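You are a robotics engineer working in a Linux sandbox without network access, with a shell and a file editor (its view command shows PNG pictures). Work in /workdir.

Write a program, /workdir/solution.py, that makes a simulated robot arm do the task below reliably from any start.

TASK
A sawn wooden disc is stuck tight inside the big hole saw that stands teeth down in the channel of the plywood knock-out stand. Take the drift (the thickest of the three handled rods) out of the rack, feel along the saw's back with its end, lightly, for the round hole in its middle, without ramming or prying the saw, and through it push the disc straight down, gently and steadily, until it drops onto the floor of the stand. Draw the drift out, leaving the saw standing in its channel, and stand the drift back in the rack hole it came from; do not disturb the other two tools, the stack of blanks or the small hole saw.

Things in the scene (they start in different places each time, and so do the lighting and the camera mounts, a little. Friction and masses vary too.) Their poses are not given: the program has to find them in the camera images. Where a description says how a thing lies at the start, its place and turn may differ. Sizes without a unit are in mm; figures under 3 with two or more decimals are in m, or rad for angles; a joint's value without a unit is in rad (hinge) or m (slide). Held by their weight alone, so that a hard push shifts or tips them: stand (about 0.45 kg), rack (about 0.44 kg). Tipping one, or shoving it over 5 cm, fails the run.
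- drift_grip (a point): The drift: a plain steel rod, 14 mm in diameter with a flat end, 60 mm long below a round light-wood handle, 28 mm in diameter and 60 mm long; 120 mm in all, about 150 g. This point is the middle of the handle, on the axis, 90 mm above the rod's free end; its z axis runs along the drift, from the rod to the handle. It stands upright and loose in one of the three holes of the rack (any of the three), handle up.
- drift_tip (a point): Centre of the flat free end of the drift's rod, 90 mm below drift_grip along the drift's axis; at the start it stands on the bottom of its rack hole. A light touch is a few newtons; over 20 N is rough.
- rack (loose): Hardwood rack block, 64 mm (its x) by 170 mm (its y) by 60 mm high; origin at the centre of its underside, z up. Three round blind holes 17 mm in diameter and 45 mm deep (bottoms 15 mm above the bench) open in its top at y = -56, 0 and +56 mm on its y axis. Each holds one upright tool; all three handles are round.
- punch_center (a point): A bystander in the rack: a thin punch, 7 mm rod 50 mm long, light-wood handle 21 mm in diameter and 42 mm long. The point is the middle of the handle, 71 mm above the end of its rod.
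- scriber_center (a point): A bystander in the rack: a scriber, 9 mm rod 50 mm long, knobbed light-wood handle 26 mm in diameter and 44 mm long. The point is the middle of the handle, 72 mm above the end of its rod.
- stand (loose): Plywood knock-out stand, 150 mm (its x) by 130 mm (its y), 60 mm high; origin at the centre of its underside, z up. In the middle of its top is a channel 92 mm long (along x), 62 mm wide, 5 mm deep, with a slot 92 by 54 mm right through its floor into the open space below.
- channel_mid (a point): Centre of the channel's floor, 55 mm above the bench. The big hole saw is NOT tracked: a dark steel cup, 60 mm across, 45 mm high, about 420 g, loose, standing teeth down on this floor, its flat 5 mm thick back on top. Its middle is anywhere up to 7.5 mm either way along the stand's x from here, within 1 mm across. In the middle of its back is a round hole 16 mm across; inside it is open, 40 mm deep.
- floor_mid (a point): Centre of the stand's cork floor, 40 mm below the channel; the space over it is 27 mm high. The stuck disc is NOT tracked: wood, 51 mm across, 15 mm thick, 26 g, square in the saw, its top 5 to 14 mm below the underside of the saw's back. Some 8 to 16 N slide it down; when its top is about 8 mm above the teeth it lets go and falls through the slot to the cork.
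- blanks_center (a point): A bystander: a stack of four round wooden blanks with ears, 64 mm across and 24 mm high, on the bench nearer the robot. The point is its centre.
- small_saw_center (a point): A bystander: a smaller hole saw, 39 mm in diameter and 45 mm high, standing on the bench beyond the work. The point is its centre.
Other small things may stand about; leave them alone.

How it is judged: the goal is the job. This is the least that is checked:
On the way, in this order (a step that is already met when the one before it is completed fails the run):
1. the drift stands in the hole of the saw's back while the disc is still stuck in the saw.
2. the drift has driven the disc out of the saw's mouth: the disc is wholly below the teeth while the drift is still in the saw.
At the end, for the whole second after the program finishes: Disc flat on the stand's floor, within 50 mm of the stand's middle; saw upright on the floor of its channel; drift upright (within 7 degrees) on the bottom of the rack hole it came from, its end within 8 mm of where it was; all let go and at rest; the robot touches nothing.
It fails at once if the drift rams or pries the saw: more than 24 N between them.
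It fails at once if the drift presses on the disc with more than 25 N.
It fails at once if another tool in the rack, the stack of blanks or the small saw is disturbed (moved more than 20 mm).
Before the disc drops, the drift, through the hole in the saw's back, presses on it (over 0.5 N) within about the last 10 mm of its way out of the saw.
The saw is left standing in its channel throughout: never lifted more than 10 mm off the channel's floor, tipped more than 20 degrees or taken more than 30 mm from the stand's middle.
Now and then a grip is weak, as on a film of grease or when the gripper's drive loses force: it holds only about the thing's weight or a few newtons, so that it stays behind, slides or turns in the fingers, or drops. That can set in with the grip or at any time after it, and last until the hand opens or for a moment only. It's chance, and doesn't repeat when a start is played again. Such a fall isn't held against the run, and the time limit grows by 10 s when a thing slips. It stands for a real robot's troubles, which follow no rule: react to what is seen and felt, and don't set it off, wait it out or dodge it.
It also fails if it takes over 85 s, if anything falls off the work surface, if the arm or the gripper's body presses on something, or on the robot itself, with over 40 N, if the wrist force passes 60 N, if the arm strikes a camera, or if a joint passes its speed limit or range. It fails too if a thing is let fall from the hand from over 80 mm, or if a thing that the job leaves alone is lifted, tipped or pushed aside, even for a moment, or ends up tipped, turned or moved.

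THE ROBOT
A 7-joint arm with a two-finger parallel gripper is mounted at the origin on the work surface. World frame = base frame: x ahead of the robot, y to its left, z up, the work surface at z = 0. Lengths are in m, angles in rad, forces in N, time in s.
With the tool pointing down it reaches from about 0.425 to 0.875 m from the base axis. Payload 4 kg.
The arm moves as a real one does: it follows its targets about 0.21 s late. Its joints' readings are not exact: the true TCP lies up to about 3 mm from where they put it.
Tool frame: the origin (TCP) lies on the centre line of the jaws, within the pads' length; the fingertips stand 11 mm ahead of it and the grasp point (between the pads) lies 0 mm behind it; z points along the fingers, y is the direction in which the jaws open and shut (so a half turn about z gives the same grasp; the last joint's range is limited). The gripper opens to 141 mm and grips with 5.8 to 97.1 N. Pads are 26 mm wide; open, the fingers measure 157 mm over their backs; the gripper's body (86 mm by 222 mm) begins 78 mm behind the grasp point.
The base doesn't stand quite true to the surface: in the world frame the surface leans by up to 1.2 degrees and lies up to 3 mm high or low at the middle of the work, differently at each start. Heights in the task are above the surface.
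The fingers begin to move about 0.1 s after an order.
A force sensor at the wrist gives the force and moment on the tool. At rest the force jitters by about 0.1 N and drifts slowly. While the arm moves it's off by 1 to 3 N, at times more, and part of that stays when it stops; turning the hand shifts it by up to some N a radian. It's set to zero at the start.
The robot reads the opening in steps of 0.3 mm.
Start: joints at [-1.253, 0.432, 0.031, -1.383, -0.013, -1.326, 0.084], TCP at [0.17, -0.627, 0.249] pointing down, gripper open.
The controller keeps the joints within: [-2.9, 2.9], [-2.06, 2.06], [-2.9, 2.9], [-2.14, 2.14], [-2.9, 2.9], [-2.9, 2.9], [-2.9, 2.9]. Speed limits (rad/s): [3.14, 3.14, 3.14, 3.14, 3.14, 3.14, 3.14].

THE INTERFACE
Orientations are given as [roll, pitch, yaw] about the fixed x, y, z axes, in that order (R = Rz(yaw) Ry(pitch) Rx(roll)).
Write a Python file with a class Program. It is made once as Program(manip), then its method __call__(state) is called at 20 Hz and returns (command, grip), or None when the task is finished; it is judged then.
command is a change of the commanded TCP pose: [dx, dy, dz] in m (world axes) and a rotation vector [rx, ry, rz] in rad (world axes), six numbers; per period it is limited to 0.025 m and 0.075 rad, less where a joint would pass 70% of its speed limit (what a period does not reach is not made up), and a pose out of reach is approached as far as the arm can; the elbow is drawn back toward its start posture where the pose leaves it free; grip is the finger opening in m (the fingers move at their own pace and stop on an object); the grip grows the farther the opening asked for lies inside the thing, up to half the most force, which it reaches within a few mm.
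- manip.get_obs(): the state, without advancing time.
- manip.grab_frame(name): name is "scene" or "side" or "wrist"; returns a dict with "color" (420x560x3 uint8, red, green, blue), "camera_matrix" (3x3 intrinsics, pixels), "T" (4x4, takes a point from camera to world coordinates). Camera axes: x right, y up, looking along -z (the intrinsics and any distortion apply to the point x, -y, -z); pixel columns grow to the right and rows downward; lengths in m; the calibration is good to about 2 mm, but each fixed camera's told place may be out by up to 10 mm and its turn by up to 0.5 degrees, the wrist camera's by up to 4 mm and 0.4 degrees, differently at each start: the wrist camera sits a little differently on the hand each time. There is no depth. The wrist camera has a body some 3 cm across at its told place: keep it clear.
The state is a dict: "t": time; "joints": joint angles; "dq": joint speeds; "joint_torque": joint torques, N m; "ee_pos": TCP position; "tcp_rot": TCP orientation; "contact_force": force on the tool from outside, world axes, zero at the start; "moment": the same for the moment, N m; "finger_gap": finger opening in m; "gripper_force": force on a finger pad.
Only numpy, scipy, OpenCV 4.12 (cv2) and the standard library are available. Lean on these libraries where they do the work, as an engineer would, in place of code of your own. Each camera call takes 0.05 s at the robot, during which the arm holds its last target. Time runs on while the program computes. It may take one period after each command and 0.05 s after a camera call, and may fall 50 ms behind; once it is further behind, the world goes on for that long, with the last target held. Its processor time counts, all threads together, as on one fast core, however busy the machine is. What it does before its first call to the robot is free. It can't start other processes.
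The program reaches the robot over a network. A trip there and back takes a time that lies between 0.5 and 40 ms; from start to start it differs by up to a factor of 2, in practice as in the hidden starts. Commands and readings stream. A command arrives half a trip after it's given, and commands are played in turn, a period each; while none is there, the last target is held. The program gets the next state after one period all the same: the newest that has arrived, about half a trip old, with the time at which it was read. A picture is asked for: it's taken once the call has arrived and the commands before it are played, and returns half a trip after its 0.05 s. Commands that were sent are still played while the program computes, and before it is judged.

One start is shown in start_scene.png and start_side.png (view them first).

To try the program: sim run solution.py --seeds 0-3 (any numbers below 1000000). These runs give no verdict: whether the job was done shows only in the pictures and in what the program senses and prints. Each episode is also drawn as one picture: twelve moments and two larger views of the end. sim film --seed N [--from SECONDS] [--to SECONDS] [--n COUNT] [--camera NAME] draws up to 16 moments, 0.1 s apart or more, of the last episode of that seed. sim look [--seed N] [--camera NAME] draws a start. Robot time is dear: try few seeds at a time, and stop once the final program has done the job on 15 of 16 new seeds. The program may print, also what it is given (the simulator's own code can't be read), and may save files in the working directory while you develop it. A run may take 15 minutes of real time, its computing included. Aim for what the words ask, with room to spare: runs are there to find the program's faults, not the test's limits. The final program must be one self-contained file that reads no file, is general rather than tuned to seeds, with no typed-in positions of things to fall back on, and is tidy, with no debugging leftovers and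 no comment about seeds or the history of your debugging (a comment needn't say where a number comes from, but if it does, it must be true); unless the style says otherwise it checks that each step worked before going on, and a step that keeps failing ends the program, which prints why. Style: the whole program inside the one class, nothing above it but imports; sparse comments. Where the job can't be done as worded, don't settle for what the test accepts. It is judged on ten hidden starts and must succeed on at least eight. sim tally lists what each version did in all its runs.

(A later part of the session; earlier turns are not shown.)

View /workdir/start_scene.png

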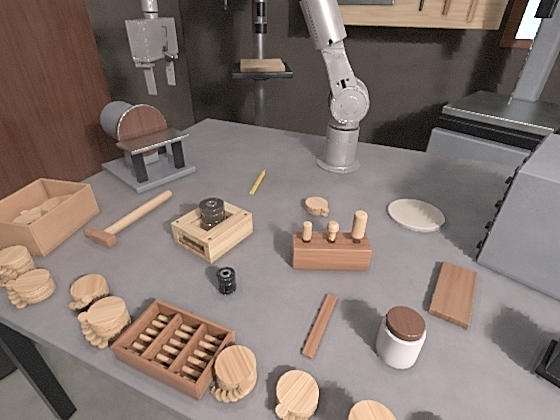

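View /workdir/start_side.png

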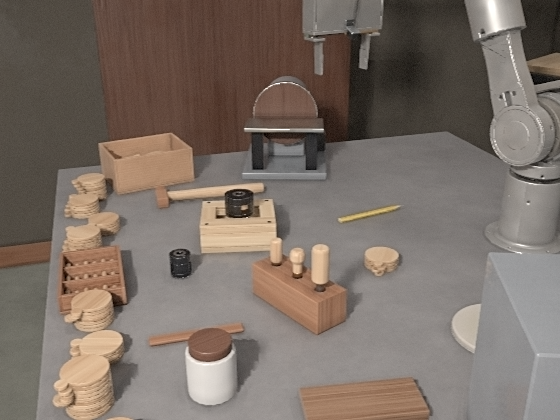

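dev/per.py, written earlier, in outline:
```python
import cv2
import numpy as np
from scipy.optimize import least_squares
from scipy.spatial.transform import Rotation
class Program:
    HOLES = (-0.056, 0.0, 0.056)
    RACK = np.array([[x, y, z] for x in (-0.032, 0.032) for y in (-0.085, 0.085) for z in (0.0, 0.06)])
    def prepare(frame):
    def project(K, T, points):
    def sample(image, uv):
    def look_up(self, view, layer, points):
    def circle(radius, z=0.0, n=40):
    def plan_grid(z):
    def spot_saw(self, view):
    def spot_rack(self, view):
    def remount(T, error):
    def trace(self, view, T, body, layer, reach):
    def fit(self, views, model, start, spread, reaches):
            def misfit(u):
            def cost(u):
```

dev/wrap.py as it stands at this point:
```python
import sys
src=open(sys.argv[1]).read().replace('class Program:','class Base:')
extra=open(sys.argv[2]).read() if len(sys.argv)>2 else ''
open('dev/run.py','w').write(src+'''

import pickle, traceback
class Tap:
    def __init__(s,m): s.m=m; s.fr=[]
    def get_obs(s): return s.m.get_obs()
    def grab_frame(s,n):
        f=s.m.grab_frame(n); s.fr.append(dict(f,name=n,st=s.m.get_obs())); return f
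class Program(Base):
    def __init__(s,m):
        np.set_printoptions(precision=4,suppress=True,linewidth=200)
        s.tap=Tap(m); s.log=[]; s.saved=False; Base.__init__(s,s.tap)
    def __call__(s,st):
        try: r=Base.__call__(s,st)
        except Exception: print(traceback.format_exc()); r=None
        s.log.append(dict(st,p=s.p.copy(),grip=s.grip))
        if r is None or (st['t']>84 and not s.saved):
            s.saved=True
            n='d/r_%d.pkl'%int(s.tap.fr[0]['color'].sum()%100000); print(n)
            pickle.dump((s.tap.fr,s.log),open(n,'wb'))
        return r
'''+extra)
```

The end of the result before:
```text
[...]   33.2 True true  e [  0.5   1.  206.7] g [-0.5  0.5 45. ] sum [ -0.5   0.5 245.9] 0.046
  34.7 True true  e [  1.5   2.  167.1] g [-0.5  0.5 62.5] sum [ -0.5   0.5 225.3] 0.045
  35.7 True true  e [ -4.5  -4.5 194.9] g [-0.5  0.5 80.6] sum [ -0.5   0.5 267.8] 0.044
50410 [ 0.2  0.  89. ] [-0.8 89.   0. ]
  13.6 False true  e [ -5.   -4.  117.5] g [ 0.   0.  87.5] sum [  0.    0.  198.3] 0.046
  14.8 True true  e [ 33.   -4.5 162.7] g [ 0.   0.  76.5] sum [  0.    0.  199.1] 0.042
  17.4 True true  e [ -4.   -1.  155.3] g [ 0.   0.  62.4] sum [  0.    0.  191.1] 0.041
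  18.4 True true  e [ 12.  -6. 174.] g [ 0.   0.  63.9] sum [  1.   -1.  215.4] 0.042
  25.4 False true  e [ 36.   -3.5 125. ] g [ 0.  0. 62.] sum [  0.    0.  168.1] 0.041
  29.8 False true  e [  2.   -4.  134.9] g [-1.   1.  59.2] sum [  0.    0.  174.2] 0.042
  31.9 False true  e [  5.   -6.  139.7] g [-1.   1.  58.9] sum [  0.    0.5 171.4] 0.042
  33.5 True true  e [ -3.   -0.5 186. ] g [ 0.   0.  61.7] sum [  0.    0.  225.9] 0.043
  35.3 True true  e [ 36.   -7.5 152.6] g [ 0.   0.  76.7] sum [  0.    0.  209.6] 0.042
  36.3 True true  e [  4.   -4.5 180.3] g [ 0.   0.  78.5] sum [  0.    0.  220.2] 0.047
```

```bash
cd /workdir; cat > dev/v.py <<'E'
import pickle,glob,cv2,numpy as np,time
from per import *
np.set_printoptions(precision=2,suppress=True,linewidth=200)
P=Program(); out=[]
for f in sorted(glob.glob('d/e5*')):
    V=[P.prepare(x) for x in pickle.load(open(f,'rb'))[0]]
    c,yaw,sc=P.spot_rack(V[2]); t=time.process_time()
    box=lambda x:x[:3]+Rotation.from_euler('zxy',x[3:6]).apply(P.RACK)
    x,q=P.fit(V[3:5],lambda x:(x[6:],[(box(x),'chroma',10)]),[*c,yaw,0,0,*np.zeros(6)],[.02,.02,.008,.1,.01,.01,.002,.002,.002,.004,.004,.004],(14,6,3,3))
    mount=x[6:]; R=Rotation.from_euler('zxy',x[3:6])
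    for v in V[2:]: v['T']=P.remount(v['T'],mount)
    for v in V[:2]:
        m,q=P.fit([v],lambda m:(m,[(box(x),'chroma',10)]),np.zeros(6),[.005]*6,(10,5,3)); v['T']=P.remount(v['T'],m); print(m*1e3,q)
    ims=[v['color'][...,::-1].copy() for v in V[:2]]
    for h in P.HOLES:
        tip=x[:3]+R.apply([0,h,.015]); pts=tip+np.vstack([P.circle(.008,z,8) for z in (.108,.114)])
        print(h,np.array([P.look_up(v,'wood',pts).mean() for v in V[:3]]),np.array([np.clip(P.look_up(v,'blue',tip+P.circle(.0105,.119))-P.look_up(v,'blue',tip+P.circle(.015,.117)),-.3,.3).mean() for v in V[2:5]]))
        for v,im in zip(V,ims):
            for u in P.project(v['camera_matrix'],v['T'],pts): im[int(round(u[1])),int(round(u[0]))]=(0,255,0)
    out.append(np.vstack([cv2.resize(cv2.getRectSubPix(im,(160,160),tuple(map(float,P.project(v['camera_matrix'],v['T'],x[:3]+[0,0,.07])))),None,fx=3,fy=3) for v,im in zip(V,ims)]))
cv2.imwrite('pics/a.png',np.hstack(out))
E
python3 dev/v.py
```

View /workdir/pics/a.png

```text
[-2.67 -1.01  8.86 -0.99  4.17  3.23] 0.8260869565217391
[ 7.91  1.8   5.36 -0.07  1.11  6.56] 0.6
-0.056 [0.   0.   0.69] [-0.01 -0.04  0.01]
0.0 [0.   0.07 1.  ] [0.06 0.04 0.05]
0.056 [0.82 0.56 1.  ] [0.07 0.23 0.21]
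[ 4.39  0.29  1.51 -0.73 -1.32  2.25] 0.6808510638297872
[-0.56 -2.63  8.94  4.74 -4.27  0.48] 0.5977011494252874
-0.056 [0.16 0.   0.84] [-0.01  0.01 -0.02]
0.0 [0. 0. 1.] [0.06 0.07 0.08]
0.056 [0.67 0.   1.  ] [0.11 0.24 0.19]
[-2.22  3.69  3.97 -0.2   2.31  4.49] 0.4566929133858268
[0. 0. 0. 0. 0. 0.] 0.0
-0.056 [0.79 0.08 1.  ] [0.06 0.15 0.13]
0.0 [0.   0.03 1.  ] [0.05 0.06 0.01]
0.056 [0.   0.33 0.48] [ 0.03 -0.    0.07]
[1.22 6.64 2.82 2.26 1.17 7.97] 0.8181818181818182
[ 4.15 -1.02  3.42 -5.34  5.47  6.13] 0.3103448275862069
-0.056 [0. 0. 1.] [-0.13 -0.01  0.  ]
0.0 [0.59 0.38 1.  ] [0.29 0.27 0.23]
0.056 [0.   0.24 1.  ] [0.06 0.06 0.03]
```

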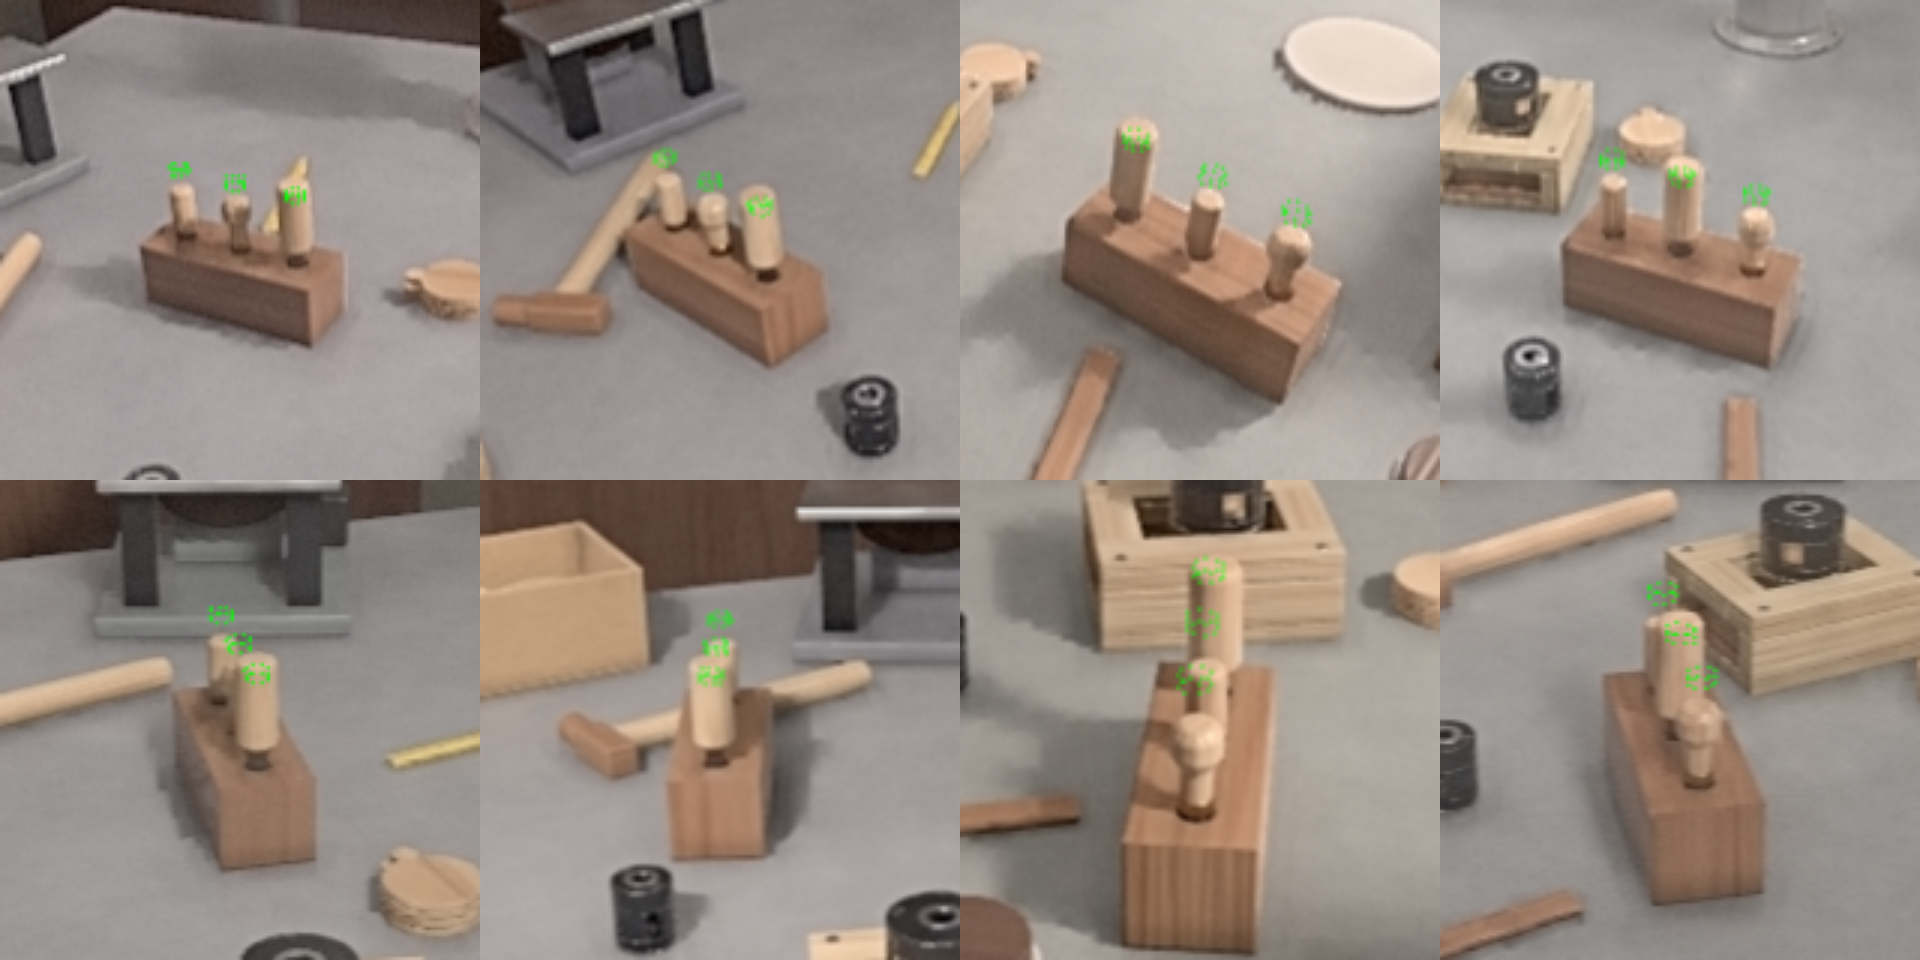

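```bash
cd /workdir; cat > solution.py <<'E'
import cv2
import numpy as np
from scipy.optimize import least_squares
from scipy.spatial.transform import Rotation


class Program:
    """Knocks the disc out of the hole saw with the drift. Steps are generators of commands."""

    class Failed(Exception):
        pass

    class Slipped(Exception):
        pass

    class Dropped(Exception):
        pass

    DT = 0.05
    LAG = 0.34  # from command to reading while creeping
    UP = np.array([0.0, 0.0, 1.0])
    FLAT = np.array([1.0, 1.0, 0.0])
    SURVEY = np.array([0.49, 0.0, 0.42])
    OPEN, AJAR, SHUT = 0.056, 0.042, 0.02
    GRIP_HEIGHT = 0.09
    CARRY_HEIGHT = 0.135
    RACK_DEPTH = 0.045
    RACK_HOLES = (-0.056, 0.0, 0.056)
    RACK_CORNERS = np.array([[x, y, z] for x in (-0.032, 0.032) for y in (-0.085, 0.085) for z in (0.0, 0.06)])
    # Rims of the held drift: radius, height over the tip, bearing from the camera, half arc, weight.
    ROD_END = (0.007, 0.0, 0, 80, 1.0)
    SHOULDER = (0.014, 0.062, 0, 70, 1.0)
    CROWN = ((0.0115, 0.12, 0, 90, 0.5), (0.0138, 0.1175, 0, 70, 0.5), (0.0138, 0.1175, 180, 90, 0.7))

    def __init__(self, manip):
        self.manip = manip
        self.state = manip.get_obs()
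        self.p, self.R = self.pose()
        self.grip = 0.14
        self.zero = np.zeros(3)
        self.mount = np.zeros(6)
        self.mouth, self.yaw = {}, {}
        self.hold = np.array([0.0, self.GRIP_HEIGHT, 0.0])  # drift in the jaws: tool x, grip height, tilt
        self.holding = False
        self.pressed_to = 0.0
        self.disc_out = False
        self.steps = self.job()

    def __call__(self, state):
        self.state = state
        try:
            if self.holding and state["finger_gap"] < 0.024:
                self.holding = False
                return self.steps.throw(self.Dropped())
            return next(self.steps)
        except StopIteration:
            return None
        except self.Failed as why:
            print(f"Stopped at {state['t']:.1f} s: {why}")
            return None

    def report(self, text):
        print(f"{self.state['t']:5.1f} s  {text}")

    # The job

    def job(self):
        yield from self.survey()
        prepare = self.take_standing(self.home(), self.yaw["rack"])
        for _ in range(7):
            try:
                yield from prepare
                if not self.disc_out:
                    yield from self.enter("saw")
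                    yield from self.push_disc()
                yield from self.enter("rack")
                yield from self.stand_in_rack()
                self.report("done: the disc is out and the drift is back in its hole")
                return
            except self.Slipped:
                self.report("the grip on the drift is not sound")
                prepare = self.regrip()
            except self.Dropped:
                self.report("the drift is out of the hand")
                prepare = self.retrieve()
        raise self.Failed("the drift keeps slipping")

    def survey(self):
        yield from self.move(self.SURVEY, self.down(0), 0.28)
        yield from self.wait(0.4)
        self.overview, scene = self.snap(), self.snap("scene")
        saw, (centre, yaw) = self.spot_saw(self.overview), self.spot_rack(self.overview)
        yield self.step()
        self.p, self.R = self.pose()

        # Two views a quarter turn apart locate the rack and the wrist camera's mount together.
        quarter = np.copysign(np.pi / 2, self.bearing(centre) - yaw)
        views = []
        for heading in (yaw, yaw + quarter):
            yield from self.look_from(centre + 0.18 * self.UP, heading)
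            views.append(self.snap())
        x, quality = self.fit(
            views, lambda x: (x[6:], [(self.on_rack(self.RACK_CORNERS, x), "chroma", 10)]),
            np.r_[centre, yaw, np.zeros(8)], [0.02, 0.02, 0.008, 0.1, 0.01, 0.01] + [0.002] * 3 + [0.004] * 3,
            (14, 6, 3, 3))
        if quality < 0.55:
            raise self.Failed("the rack's outline does not fit the pictures")
        self.rack, self.mount = x[:6], x[6:]
        for view in views + [self.overview]:
            view["T"] = self.remount(view["T"], self.mount)
        self.scene_error, _ = self.fit(
            [scene], lambda e: (e, [(self.on_rack(self.RACK_CORNERS, self.rack), "chroma", 10)]),
            np.zeros(6), [0.005] * 6, (10, 5, 3))

        tips = [self.on_rack([0, y, 0.015], self.rack) for y in self.RACK_HOLES]
        scores = [0.5 * self.tallness(scene, tip) + sum(self.breadth(v, tip) for v in views + [self.overview])
                  for tip in tips]
        self.hole = np.array([0, self.RACK_HOLES[int(np.argmax(scores))], 0.06])
        self.mouth = {"rack": self.on_rack(self.hole, self.rack), "saw": saw + self.rack[2] * self.UP}
        # At the saw the tool's x axis lies across the arm, so that the base joint alone does the sliding.
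        self.yaw = {"rack": self.rack[3] + quarter, "saw": self.bearing(saw) + quarter}

    def take_standing(self, tip, yaw):
        self.grip = self.OPEN
        yield from self.move(tip + 0.155 * self.UP, self.down(yaw))
        yield from self.move(tip + (self.GRIP_HEIGHT + 0.008) * self.UP, speed=0.1)
        for _ in range(18):
            yield self.step(-0.0007 * self.UP)
        self.p[:2] = self.pose()[0][:2]
        yield from self.close_on(tip, yaw)

    def close_on(self, tip, yaw):
        for _ in range(3):
            # Arrive from below: the arm strays sideways as its joints reverse, and must not do so on lifting.
            goal = tip + self.GRIP_HEIGHT * self.UP
            yield from self.move(goal - 0.006 * self.UP, self.down(yaw), 0.1)
            yield from self.move(goal, speed=0.1)
            yield from self.wait(0.7)
            yield from self.squeeze()
            if self.gripping():
                break
            self.grip = self.AJAR
            yield from self.wait(0.5)
        else:
            raise self.Failed("the fingers do not close firmly on a handle as thick as the drift's")
        self.holding = True
        self.grasp_view = self.snap()
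        p, R = self.pose()
        self.eye = np.eye(4)
        self.eye[:3, :3] = R.inv().as_matrix() @ self.grasp_view["T"][:3, :3]
        self.eye[:3, 3] = R.inv().apply(self.grasp_view["T"][:3, 3] - p)
        x, _, height = R.inv().apply(tip - p)
        self.hold = np.array([x, height, 0.0])
        self.offsets = x + np.arange(-0.0024, 0.0025, 0.0002)
        self.votes = -0.3 * ((self.offsets - x) / 0.0024) ** 2

    def squeeze(self):
        self.grip = self.SHUT
        for _ in range(24):
            yield self.step()
            if self.gripping():
                break
        yield from self.wait(0.1)

    def gripping(self):
        return 0.0262 < self.state["finger_gap"] < 0.031 and self.state["gripper_force"] > 25

    def lift(self):
        if self.inside():
            yield from self.move(self.p + 0.004 * self.UP, speed=0.01)
            yield from self.move(self.p + 0.016 * self.UP, speed=0.1)
            yield from self.wait(0.15)
            self.check_grip(self.snap())
        rise = self.rack[2] + self.CARRY_HEIGHT - self.tip_target()[2]
        if rise > 0.005:
            yield from self.move(self.p + rise * self.UP, speed=0.12)
            yield from self.wait(0.15)
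            self.check_grip(self.snap())

    def enter(self, place):
        """Carry the drift to the saw's or the rack's hole and feel its end into it."""
        if self.inside() == place:
            return
        yield from self.lift()
        yield from (self.sight_saw() if place == "saw" else self.sight_rack())
        mouth, yaw = self.mouth[place], self.yaw[place]
        along, across = self.down(yaw).apply(np.eye(3)[:2])
        first = (0.004 if place == "saw" else 0.0, 0.0)
        for attempt, (back, aside) in enumerate((first, (0.006, 0.0), (0.005, 0.0013), (0.005, -0.0013))):
            start = mouth - back * along + aside * across
            touched = yield from self.touch_down(start, yaw, 0.005)
            if not touched or (yield from self.slide_in(start + (back + 0.004) * along)):
                return
            self.report(f"no hole felt in the {place}")
            yield from self.move(self.p + 0.022 * self.UP, speed=0.1)
            yield from self.wait(0.2)
            self.check_grip(self.snap())
        raise self.Failed(f"the hole in the {place} cannot be felt")

    def sight_saw(self):
        guess, yaw = self.mouth["saw"], self.yaw["saw"]
        over = guess * self.FLAT + (self.rack[2] + self.CARRY_HEIGHT + self.hold[1]) * self.UP
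        for shift in (0.0, 0.015):
            yield from self.look_from(over + shift * self.UP, yaw)
            view = self.snap()
            hub = lambda c: (c + self.circle(0.0129), "grey", 10)
            centre, _ = self.fit([view], lambda c: (None, [hub(c)]), guess, [0.02, 0.02, 0.0003], (7, 4))
            centre, quality = self.fit(
                [view], lambda c: (None, [hub(c), (c + self.circle(0.03), "rgb", 15), (c + self.circle(0.0078), "rgb", 15)]),
                centre, [0.02, 0.02, 0.005], (2, 2))
            if quality > 0.5:
                self.mouth["saw"] = centre
                self.check_grip(view)
                return
        raise self.Failed("the hole in the saw's back cannot be seen")

    def sight_rack(self):
        over = self.mouth["rack"] * self.FLAT + (self.rack[2] + self.CARRY_HEIGHT) * self.UP
        yield from self.move_tip(over, self.yaw["rack"])
        yield from self.wait(0.5)
        view = self.snap()
        x, quality = self.fit(
            [view], lambda x: (None, [(self.on_rack(self.RACK_CORNERS, x), "chroma", 10),
                                      (self.on_rack(self.hole + self.circle(0.0085), x), "dark", 0.2)]),
            self.rack, [0.005, 0.005, 0.001, 0.05, 0.0001, 0.0001], (6, 3, 2))
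        if quality < 0.4:
            raise self.Failed("the rack is no longer where it was")
        self.rack, self.mouth["rack"] = x, self.on_rack(self.hole, x)
        self.check_grip(view)

    def touch_down(self, point, yaw, beyond):
        """Lower the drift's end onto point. False if it meets nothing down to `beyond` below."""
        above = point + 0.018 * self.UP
        if np.linalg.norm((above - self.tip_target())[:2]) > 0.002:
            yield from self.move_tip(point * self.FLAT + max(above[2], self.tip_target()[2]) * self.UP, yaw, 0.12)
        yield from self.move_tip(above, yaw, 0.12)
        forces = []
        while self.tip()[2] > point[2] - beyond:
            forces.append(self.state["contact_force"])
            if len(forces) > 10:
                self.zero = np.median(forces[-11:-4], axis=0)
                if min(forces[-1][2], forces[-2][2] + 0.4) > self.zero[2] + 1.0:
                    yield self.step(0.003 * self.LAG * self.UP)
                    return True
            if len(forces) == 26:
                self.p[:2] += (self.tip() - self.tip_target())[:2]
            speed = 0.012 if self.tip_target()[2] > point[2] + 0.004 else 0.003
            yield self.step(self.towards(point) - speed * self.DT * self.UP)
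        return False

    def slide_in(self, end):
        """Slide towards `end` under a light load. True once the drift has sunk into the hole."""
        surface, last, resting = self.tip()[2], 3.0, 0
        for _ in range(160):
            load = self.force()[2]
            sunk = surface - self.tip()[2]
            if sunk > 0.003:
                return load < 1.5
            if load < 0.8:
                yield self.step(-0.003 * self.DT * self.UP)
            else:
                slide = self.towards(end)
                resting += np.linalg.norm(slide) < 1e-5
                if resting > 12:
                    break
                yield self.step(slide + (1e-4 * (load - last) + 5e-6 * (load - 3.0)) * self.UP)
            last = max(load, 0.8)
        return False

    def push_disc(self):
        for tick in range(1, 400):
            depth, load = self.mouth["saw"][2] - self.tip()[2], self.force()[2]
            if load > 1.5:
                self.pressed_to = depth
            elif depth > max(0.04, self.pressed_to + 0.003):
                break
            if load > (19 if depth > 0.006 else 8) or depth > 0.052:
                yield from self.move(self.p + 0.008 * self.UP, speed=0.1)
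                self.check_grip(self.snap())
                raise self.Failed("the disc does not give way")
            if tick % 18 == 0:
                self.check_grip(self.snap())
            yield self.step(self.give() - np.interp(load, [12, 18], [0.007, 0.002]) * self.DT * self.UP)
        yield from self.wait(0.3)
        self.check_grip(self.snap())
        if self.pressed_to < 0.027:
            raise self.Failed("the disc was not felt on its way out of the saw")
        self.disc_out = True
        self.report(f"the disc let go {1000 * self.pressed_to:.0f} mm below the saw's back")

    def sink(self, bottom):
        """Lower the drift in a hole until it is borne, which is expected with its end at height `bottom`."""
        while self.tip()[2] > bottom - 0.012:
            gap = self.tip_target()[2] - bottom
            if self.force()[2] > (1.2 if gap < 0.004 else 2.2):
                yield self.step(0.0015 * self.UP)
                return
            yield self.step(self.give() - (0.02 if gap > 0.005 else 0.005) * self.DT * self.UP)

    def stand_in_rack(self):
        yield from self.sink(self.home()[2])
        yield from self.release(self.OPEN)
        yield from self.move(self.p * self.FLAT + (self.home()[2] + 0.19) * self.UP, speed=0.15)
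        yield from self.wait(0.4)
        if self.tallness(self.snap("scene"), self.home()) < 0.4:
            raise self.Dropped

    def release(self, opening):
        self.holding, self.grip = False, opening
        yield from self.wait(0.5)

    # Recovery

    def regrip(self):
        """Put the drift's weight on whatever is nearest, open the fingers and take hold afresh."""
        place = self.inside()
        if place == "rack":
            yield from self.sink(self.home()[2])
            tip = self.home()
        elif place == "saw":
            mouth = self.mouth["saw"]
            yield from self.sink(mouth[2] - (0.06 if self.disc_out else max(self.pressed_to, 0.01)))
            tip = mouth * self.FLAT + self.tip()[2] * self.UP
        else:
            place = self.nearest()
            tip = self.mouth[place] + self.down(self.yaw[place]).apply([0, 0.019, 0])
            if not (yield from self.touch_down(tip, self.yaw[place], 0.02)):
                raise self.Failed("the drift's end meets nothing to stand on")
            tip = self.tip() * self.FLAT + tip[2] * self.UP
        yield from self.release(self.AJAR)
        yield from self.close_on(tip, self.yaw[place])

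    def retrieve(self):
        self.grip = self.OPEN
        place = self.nearest()
        near = np.linalg.norm((self.tip() - self.mouth[place])[:2]) < 0.03
        yield from self.move(self.p * self.FLAT + 0.27 * self.UP, speed=0.15)
        tip = (yield from self.find_standing(self.mouth[place], self.yaw[place])) if near else None
        if tip is None:
            yield from self.move(self.SURVEY, self.down(0))
            yield from self.wait(0.6)
            spot = self.spot_newcomer(self.snap())
            tip = yield from self.find_standing(spot, self.yaw[place])
        if tip is None:
            raise self.Failed("the drift has fallen over")
        yield from self.take_standing(tip, self.yaw[place])

    def find_standing(self, spot, yaw):
        """The tip of a drift that stands upright near spot, from a pair of views, or None."""
        views = []
        for side in (-0.04, 0.04):
            yield from self.look_from(spot * self.FLAT + self.down(yaw).apply([0, side, -0.26]), yaw)
            views.append(self.snap())
        shifts = self.combine(np.arange(-0.04, 0.041, 0.002), np.arange(-0.04, 0.041, 0.002), [0.0])
        best = (-np.inf, None)
        for z in np.arange(-0.005, 0.106, 0.005):
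            tips = spot * self.FLAT + shifts + (self.rack[2] + z) * self.UP
            score = sum(self.roundness(view, tips) for view in views) / 2
            best = max(best, (score.max(), tips[score.argmax()]), key=lambda pair: pair[0])
        tip, quality = self.fit(views, lambda t: (None, [(t + self.handle(), "rgb", 12)]), best[1], [0.003] * 3, (3, 2))
        print("standing", best, tip, quality)
        return tip if best[0] > 0.5 else None

    # Where things are

    def pose(self):
        return np.array(self.state["ee_pos"]), Rotation.from_euler("xyz", self.state["tcp_rot"])

    def force(self):
        return self.state["contact_force"] - self.zero

    def tip_offset(self):
        return self.in_hand(np.zeros((1, 3)), self.hold[None])[0, 0]

    def tip(self):
        p, R = self.pose()
        return p + R.apply(self.tip_offset())

    def tip_target(self):
        return self.p + self.R.apply(self.tip_offset())

    def home(self):
        return self.on_rack(self.hole - self.RACK_DEPTH * self.UP, self.rack)

    def nearest(self):
        return min(self.mouth, key=lambda place: np.linalg.norm((self.tip() - self.mouth[place])[:2]))

    def inside(self):
        place = self.nearest()
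        offset = self.tip() - self.mouth[place]
        return place if np.linalg.norm(offset[:2]) < 0.008 and offset[2] < -0.001 else None

    @staticmethod
    def on_rack(points, rack):
        return rack[:3] + Rotation.from_euler("zxy", rack[3:6]).apply(points)

    @staticmethod
    def bearing(point):
        return np.arctan2(point[1], point[0])

    @staticmethod
    def down(yaw):
        return Rotation.from_euler("xyz", [np.pi, 0, yaw])

    # Motion

    def step(self, shift=(0.0, 0.0, 0.0)):
        self.p = self.p + shift
        return np.r_[shift, 0, 0, 0], self.grip

    def wait(self, seconds):
        for _ in range(round(seconds / self.DT)):
            yield self.step()

    def move(self, p, R=None, speed=0.25):
        shift = p - self.p
        turn = np.zeros(3) if R is None else (R * self.R.inv()).as_rotvec()
        seconds = max(0.4 + np.linalg.norm(shift) / speed, 1.45 * np.linalg.norm(turn))
        u = np.linspace(0, 1, round(seconds / self.DT) + 1)
        for share in np.diff(u ** 3 * (10 - 15 * u + 6 * u * u)):
            self.p, self.R = self.p + share * shift, Rotation.from_rotvec(share * turn) * self.R
            yield share * np.r_[shift, turn], self.grip

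    def move_tip(self, point, yaw, speed=0.25):
        R = self.down(yaw) * Rotation.from_rotvec([0, self.hold[2], 0])
        yield from self.move(point - R.apply(self.tip_offset()), R, speed)

    def look_from(self, point, yaw):
        """Bring the wrist camera, not the TCP, about over point."""
        p = point + self.down(yaw).apply([-0.06, 0.015, 0])
        p[:2] *= max(1.0, 0.405 / np.linalg.norm(p[:2]))
        yield from self.move(p, self.down(yaw))
        yield from self.wait(0.6)

    def towards(self, point):
        shift = (point - self.tip_target()) * self.FLAT
        return shift * min(1.0, 0.003 * self.DT / (np.linalg.norm(shift) + 1e-9))

    def give(self):
        """A small step that eases any side load."""
        side = self.force() * self.FLAT
        return 2e-5 * side * max(0.0, 1 - 0.7 / (np.linalg.norm(side) + 1e-9))

    # Watching the drift in the jaws

    def check_grip(self, view):
        """Raise Slipped if the drift has slid or turned in the jaws, or the fingers have lost their force."""
        rims = [self.SHOULDER, *self.CROWN]
        rod_seen = self.tip()[2] > self.mouth[self.nearest()][2] + 0.003 or not self.inside()
        if rod_seen:
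            rims.append(self.ROD_END)
        holds = self.combine([self.hold[0]], self.hold[1] + np.arange(-0.026, 0.0361, 0.001),
                             np.radians(np.arange(-10, 10.1, 1.0) if rod_seen else [0.0]))
        likeness = self.grain(view, holds) @ self.grain(self.grasp_view, self.hold[None])[0]
        best = holds[np.argmax(self.rim_contrast(view, holds, rims) + 1.5 * likeness - 3 * abs(holds[:, 2]))]
        moved = abs(best[1] - self.hold[1]) > 0.0035 or abs(best[2]) > 0.04
        if moved:
            self.hold = best
        if moved or not self.gripping():
            raise self.Slipped
        if rod_seen:
            holds = self.combine(self.offsets, [self.hold[1]], [0.0])
            self.votes += self.rim_contrast(view, holds, [self.SHOULDER, self.ROD_END])
            self.hold = holds[self.votes.argmax()]

    @staticmethod
    def in_hand(points, holds):
        """Points of the drift in the tool frame, for each hold."""
        x, height, tilt = holds.T[..., None]
        along = points[:, 2] - height
        return np.stack([x + points[:, 0] * np.cos(tilt) + along * np.sin(tilt), points[:, 1] + 0 * along,
                         points[:, 0] * np.sin(tilt) - along * np.cos(tilt)], axis=-1)

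    def rim_contrast(self, view, holds, rims):
        view, total = dict(view, T=self.eye), 0.0
        for radius, height, bearing, arc, weight in rims:
            a = np.radians(bearing + np.linspace(-arc, arc, 13)) + self.bearing(self.eye[:3, 3])
            inner, outer = (self.look_up(view, "log", self.in_hand(np.c_[r * np.cos(a), r * np.sin(a), height + 0 * a], holds))
                            for r in (radius - 0.0006, radius + 0.0006))
            total = total + weight * self.contrast(inner, outer)
        return total

    def grain(self, view, holds):
        face = np.vstack([self.circle(r, 0.12, int(4000 * r)) for r in np.arange(0.002, 0.0141, 0.0015)])
        pattern = self.look_up(dict(view, T=self.eye), "grain", self.in_hand(face, holds))
        pattern -= pattern.mean(axis=1, keepdims=True)
        return pattern / (np.linalg.norm(pattern, axis=1, keepdims=True) + 1e-6)

    # Finding things in pictures

    def spot_saw(self, view):
        plan = self.plan(0.1)
        r = np.hypot(*np.mgrid[-20:21, -20:21]) * 0.003
        wood = self.look_up(view, "wood", plan)
        score = self.mean_over(wood, (r > 0.036) & (r < 0.052)) - self.mean_over(wood, (r > 0.011) & (r < 0.027))
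        if score.max() < 0.6:
            raise self.Failed("no saw in a stand is in sight")
        return plan.reshape(-1, 3)[score.argmax()]

    def spot_rack(self, view):
        wood, dark, high_wood, high_dark = (self.look_up(view, layer, self.plan(z))
                                            for z in (0.06, 0.1) for layer in ("wood", "dark"))
        dx, dy = np.mgrid[-38:39, -38:39] * 0.003
        found = []
        for yaw in np.radians(np.arange(-90, 90, 5)):
            u, v = abs(dx * np.cos(yaw) + dy * np.sin(yaw)), abs(dy * np.cos(yaw) - dx * np.sin(yaw))
            top = (u < 0.03) & (v < 0.083)
            around = (u < 0.05) & (v < 0.103) & ((u > 0.034) | (v > 0.087))
            handles = np.hypot(u, abs(v - 0.028) - 0.028) < 0.008
            score = (2 * self.mean_over(wood, top) - self.mean_over(wood, around) + self.mean_over(high_wood, handles)
                     + np.clip(self.mean_over(dark, top & (u > 0.018)) - self.mean_over(high_dark, handles), -0.4, 0.4))
            found.append((score.max(), score.argmax(), yaw))
        score, cell, yaw = max(found)
        if score < 2.5:
            raise self.Failed("no rack is in sight")
        return self.plan(0.0).reshape(-1, 3)[cell], yaw

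    def spot_newcomer(self, view):
        """Where there is wood now that the first overview did not show."""
        plan = self.plan(0.05)
        before = cv2.dilate(self.look_up(self.overview, "wood", plan), np.ones((3, 3)))
        score = self.mean_over(np.maximum(self.look_up(view, "wood", plan) - before, 0), np.ones((11, 11)))
        if score.max() < 0.2:
            raise self.Failed("the drift is nowhere to be seen")
        return plan.reshape(-1, 3)[score.argmax()]

    def tallness(self, scene, tip):
        """How much wood the scene camera sees where only the drift's handle reaches."""
        scene = dict(scene, T=self.remount(scene["T"], self.scene_error))
        return self.look_up(scene, "wood", tip + np.vstack([self.circle(0.008, z, 8) for z in (0.108, 0.114)])).mean()

    def breadth(self, view, tip):
        inner, outer = (self.look_up(view, "dark", tip + self.circle(r, 0.118)) for r in (0.0105, 0.015))
        return np.clip(outer - inner, -0.3, 0.3).mean()

    def roundness(self, view, tips):
        inner, outer = (tips[:, None] + self.circle(r, 0.118, 16) for r in (0.0105, 0.0155))
        return (self.contrast(self.look_up(view, "log", inner), self.look_up(view, "log", outer))
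                * self.look_up(view, "wood", inner).mean(axis=1) ** 2)

    def fit(self, views, model, start, spread, reaches):
        """Fit model(x) = (camera error, [(convex body, layer, least edge strength)]) to image edges.

        Returns x and the share of the outlines that lies on an edge."""
        start, spread = np.array(start, float), np.array(spread, float)
        u = np.zeros(len(start))

        def misfit(u):
            error, parts = model(start + u * spread)
            return np.concatenate([
                ((self.project(view, weights @ parts[i][0], error) - found) * normal).sum(axis=1)
                for view, i, weights, normal, found in edges])

        def cost(u):
            r = misfit(u) / max(0.4, reach / 5)
            return np.r_[np.sign(r) * np.sqrt(np.log1p(r * r)), u]

        for reach in reaches:
            error, parts = model(start + u * spread)
            edges, count = [], 0
            for view in views:
                for i, (body, layer, least) in enumerate(parts):
                    weights, normal, found, strength = self.trace(view, error, body, layer, reach)
                    keep = strength > least
                    edges.append((view, i, weights[keep], normal[keep], found[keep]))
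                    count += len(keep)
            u = least_squares(cost, u, method="lm", max_nfev=8 * len(u), xtol=1e-3, ftol=1e-3).x
        return start + u * spread, (abs(misfit(u)) < 0.8).sum() / count

    def trace(self, view, error, body, layer, reach):
        """Edges beside a convex body's outline: vertex weights, normals, pixels found and strengths."""
        uv = self.project(view, body, error)
        a = cv2.convexHull(uv.astype(np.float32), returnPoints=False)[:, 0]
        b = np.roll(a, -1)
        length = np.linalg.norm(uv[b] - uv[a], axis=1) + 1e-9
        ends = np.cumsum(length)
        s = np.linspace(0, ends[-1], int(np.clip(ends[-1] / 2, 24, 140)), endpoint=False)
        k, rows = np.searchsorted(ends, s, side="right"), np.arange(len(s))
        weights = np.zeros((len(s), len(body)))
        weights[rows, a[k]] = (ends[k] - s) / length[k]
        weights[rows, b[k]] = 1 - weights[rows, a[k]]
        at, along = self.project(view, weights @ body, error), (uv[b] - uv[a])[k] / length[k, None]
        normal = np.c_[along[:, 1], -along[:, 0]]

        steps = np.arange(-reach - 1, reach + 1.01, 0.25)
        line = at[:, None] + steps[:, None] * normal[:, None]
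        profile = sum(self.sample(view[layer], line + d * along[:, None]) for d in (-1, 0, 1)) / 3
        drop = profile[:, :-8] - profile[:, 8:]
        if drop.ndim == 3:
            drop = np.linalg.norm(drop, axis=2)
        peak, strength = drop.argmax(axis=1), drop.max(axis=1)
        mass = np.maximum(drop - 0.6 * strength[:, None], 0) * (abs(np.arange(drop.shape[1]) - peak[:, None]) <= 6) + 1e-9
        found = at + normal * (mass @ steps[4:-4] / mass.sum(axis=1))[:, None]
        strength[(peak == 0) | (peak == drop.shape[1] - 1) | (at[:, 1] > view["last_row"]) | (at.min(axis=1) < 3)] = 0
        return weights, normal, found, strength

    # Pictures and shapes

    def snap(self, name="wrist"):
        view = dict(self.manip.grab_frame(name), last_row=280 if name == "wrist" else 416)
        if name == "wrist":
            view["T"] = self.remount(view["T"], self.mount)
        rgb = view["color"].astype(np.float32)
        bench = self.sample(rgb, self.project(view, self.plan(0.0)[::4, ::4])).reshape(-1, 3)
        bench = bench[bench.min(axis=1) > 20]
        rgb /= np.median(bench / bench.mean(axis=1, keepdims=True), axis=0)
        red, green, blue = cv2.split(rgb)
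        grey, log = (red + green + blue) / 3, cv2.log(rgb + 10)
        detail = cv2.GaussianBlur(log[..., 1], (0, 0), 0.7) - cv2.GaussianBlur(log[..., 1], (0, 0), 2)
        return dict(view, rgb=rgb, grey=grey, log=log, dark=-log[..., 2], chroma=red - blue, grain=np.tanh(50 * detail),
                    wood=np.clip((red - blue) / (red + blue + 10) / 0.06 - 1, 0, 1))

    @staticmethod
    def remount(T, error):
        """Camera pose T corrected by a shift and a turn in the camera's own axes."""
        D = np.eye(4)
        D[:3, :3], D[:3, 3] = Rotation.from_rotvec(error[3:]).as_matrix(), error[:3]
        return T @ D

    def project(self, view, points, error=None):
        K, T = view["camera_matrix"], view["T"] if error is None else self.remount(view["T"], error)
        c = (points - T[:3, 3]) @ (T[:3, :3] * [1, -1, -1])
        return c[..., :2] / c[..., 2:] * [K[0, 0], K[1, 1]] + K[:2, 2]

    @staticmethod
    def sample(image, uv):
        values = cv2.remap(image, uv.reshape(-1, uv.shape[-2], 2).astype(np.float32), None, cv2.INTER_LINEAR)
        return values.reshape(uv.shape[:-1] + image.shape[2:])

    def look_up(self, view, layer, points):
        return self.sample(view[layer], self.project(view, points))

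    @staticmethod
    def contrast(a, b):
        step = np.linalg.norm(a - b, axis=-1)
        return (step / (step + 0.25)).mean(axis=-1)

    @staticmethod
    def mean_over(image, mask):
        return cv2.filter2D(image, -1, (mask / mask.sum()).astype(np.float32))

    @staticmethod
    def combine(*axes):
        return np.stack(np.meshgrid(*axes, indexing="ij"), axis=-1).reshape(-1, len(axes))

    @staticmethod
    def plan(z):
        """A 3 mm grid over the bench in front of the robot, at height z."""
        x, y = np.meshgrid(np.arange(0.34, 0.82, 0.003), np.arange(-0.44, 0.44, 0.003), indexing="ij")
        return np.dstack([x, y, np.full_like(x, z)])

    @staticmethod
    def circle(radius, z=0.0, n=40):
        a = np.arange(n) * 2 * np.pi / n
        return np.c_[radius * np.cos(a), radius * np.sin(a), np.full(n, z)]

    def handle(self):
        return np.vstack([self.circle(r, z, 20) for r, z in ((0.0115, 0.06), (0.0138, 0.0625), (0.0138, 0.1175), (0.0115, 0.12))])
E
cat > dev/dbg.py <<'E'
    def fit(s,*a):
        x,q=Base.fit(s,*a); print('   fit %.1f'%s.state['t'],np.round(x*1e3,1),round(q,2)); return x,q
    def tallness(s,*a):
        r=Base.tallness(s,*a); print('   tall',round(r,2)); return r
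    def check_grip(s,v):
        h=s.hold.copy()
        try: Base.check_grip(s,v)
        finally:
            s.tap.fr[-1].update(hold=h,mount=s.mount,eye=s.eye)
            if abs(h-s.hold).max()>1e-5: print('   hold %.1f'%s.state['t'],np.round(h*1e3,1),np.round(s.hold*1e3,1),s.state['gripper_force'])
    def touch_down(s,p,*a):
        r=yield from Base.touch_down(s,p,*a); print('   touch %.1f'%s.state['t'],r,np.round((s.tip()-p)*1e3,1)); return r
    def slide_in(s,p):
        r=yield from Base.slide_in(s,p); n=s.nearest(); print('   slide %.1f'%s.state['t'],r,np.round(s.R.inv().apply(s.tip()-s.mouth[n])*1e3,1)); return r
    def sink(s,b):
        yield from Base.sink(s,b); print('   sink %.1f'%s.state['t'],np.round((s.tip()[2]-b)*1e3,1))
E
python3 dev/wrap.py solution.py dev/dbg.py; sim run dev/run.py --seeds 13-16
```

```text
seed 13: ran (49.78 s, 0.57 s of it while the program computed)
  peaks (forces smoothed over 0.04 s; joint_speed as a share of its limit): {'wrist_N': 4.69, 'joint_speed': 0.41}
  printed:
       fit 9.1 [669.7 -47.7  -0.4 -26.9  -0.3   0.7  -0.7  -1.   -0.2  -1.5   1.8   0.4] 1.0
       fit 9.1 [-2.8  2.1  9.9 -0.7  4.8  4.8] 0.84
       tall 0.0
       tall 1.0
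       tall 0.0
       hold 16.9 [ 0.  90.3  0. ] [-0.2 90.3  0. ] 48.531266528880224
       fit 19.7 [481.3 289.   99.6] 1.0
       fit 19.7 [481.6 288.7 103.7] 0.89
       hold 19.7 [-0.2 90.3  0. ] [-1.  90.3  0. ] 48.5321435239166
       touch 24.1 True [ 0.1 -0.  -0.3]
       slide 26.6 True [-0.9 -0.7  3.5]
     32.6 s  the disc let go 36 mm below the saw's back
       hold 35.3 [-1.  90.3  0. ] [-1.2 90.3  0. ] 48.544619008680456
       fit 37.8 [668.6 -47.8   0.7 -28.2  -0.3   0.7] 0.82
       touch 43.2 False [ 0.3  0.  -5. ]
       sink 46.4 -1.1
       tall 1.0
     48.4 s  done: the disc is out and the drift is back in its hole
    d/r_82996.pkl
seed 14: ran (49.63 s, 0.53 s of it while the program computed)
  peaks (forces smoothed over 0.04 s; joint_speed as a share of its limit): {'wrist_N': 4.13, 'joint_speed': 0.45}
  printed:
       fit 9.1 [491.2 -96.5  -0.  377.7  -2.5  -2.6   0.8   0.5   0.1  -0.2  -0.7  -0.2] 0.95
       fit 9.1 [-2.9  1.9  4.   3.6  2.5  3.4] 0.88
       tall 0.94
       tall 0.69
       tall 0.0
       hold 17.0 [-0.2 90.1  0. ] [-0.4 90.1  0. ] 48.54403690886102
       fit 19.7 [539.1 180.1  99.9] 1.0
       fit 19.7 [539.2 180.3  97.4] 0.89
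       hold 19.7 [-0.4 90.1  0. ] [-1.  90.1  0. ] 48.544408136149286
       touch 23.9 True [ 0.1 -0.   0.4]
       slide 26.8 True [ 1.  -0.3  2.8]
     33.0 s  the disc let go 36 mm below the saw's back
       hold 35.7 [-1.  90.1  0. ] [-0.8 90.1  0. ] 48.547597979195416
       fit 38.0 [489.2 -96.4   0.7 378.3  -2.5  -2.6] 0.42
       touch 43.2 False [-0. -0. -5.]
       sink 46.3 -0.7
       tall 0.86
     48.2 s  done: the disc is out and the drift is back in its hole
    d/r_48580.pkl
seed 15: ran (48.35 s, 0.54 s of it while the program computed)
  peaks (forces smoothed over 0.04 s; joint_speed as a share of its limit): {'wrist_N': 4.85, 'joint_speed': 0.44}
  printed:
       fit 9.0 [ 468.4   81.1    0.1 -253.9    0.9    0.4    3.8   -0.3   -0.1   -0.3   -4.6   -0.9] 1.0
       fit 9.0 [-3.   3.2 12.4  2.2  2.6  2.7] 0.76
       tall 0.0
       tall 0.98
       tall 0.0
       hold 16.8 [-0.1 90.5  0. ] [-0.7 90.5  0. ] 48.55024337768555
       fit 18.8 [632.8 -31.  100.1] 1.0
       fit 18.8 [632.7 -30.9 100.5] 0.82
       touch 23.6 True [ 0.1 -0.1 -1.6]
       slide 26.0 True [-0.2  0.   4.7]
     32.1 s  the disc let go 38 mm below the saw's back
       fit 36.6 [ 469.3   80.1    0.6 -256.9    0.9    0.4] 0.76
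       touch 42.0 False [-0.  -0.  -5.1]
       sink 45.0 -0.5
       tall 0.98
     46.9 s  done: the disc is out and the drift is back in its hole
    d/r_80511.pkl
seed 16: ran (49.23 s, 0.53 s of it while the program computed)
  peaks (forces smoothed over 0.04 s; joint_speed as a share of its limit): {'wrist_N': 3.39, 'joint_speed': 0.43}
  printed:
       fit 9.2 [ 540.3 -100.6    4.3  702.8   -2.3   -3.4    1.5    1.     0.     1.6   -0.5    0. ] 0.97
       fit 9.2 [-3.1  7.6  7.2  7.2  4.8  1.9] 0.87
       tall 1.0
       tall 0.01
       tall 0.0
       hold 17.2 [-0.3 90.1  0. ] [-1.1 90.1  0. ] 48.478253949433565
       fit 19.7 [477.3 123.9 104.3] 1.0
       fit 19.7 [477.5 124.1 101.6] 0.86
       hold 19.7 [-1.1 90.1  0. ] [-1.3 90.1  0. ] 48.478664215654135
       touch 23.8 True [ 0.1 -0.1  0.6]
       slide 26.5 True [ 0.  -0.3  2.4]
     32.7 s  the disc let go 35 mm below the saw's back
       hold 35.5 [-1.3 90.1  0. ] [-0.9 90.1  0. ] 48.53007190860808
       fit 37.6 [ 539.1 -101.4    4.7  695.4   -2.3   -3.4] 0.49
       hold 37.6 [-0.9 90.1  0. ] [-1.3 90.1  0. ] 48.5297985188663
       touch 42.9 False [ 0.   0.2 -5. ]
       sink 45.9 -0.5
       tall 1.0
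     47.8 s  done: the disc is out and the drift is back in its hole
    d/r_90523.pkl
seed 13 drawn, picture: /workdir/pics/film_29_13.png
seed 14 drawn, picture: /workdir/pics/film_29_14.png
seed 15 drawn, picture: /workdir/pics/film_29_15.png
seed 16 drawn, picture: /workdir/pics/film_29_16.png
4 run
```

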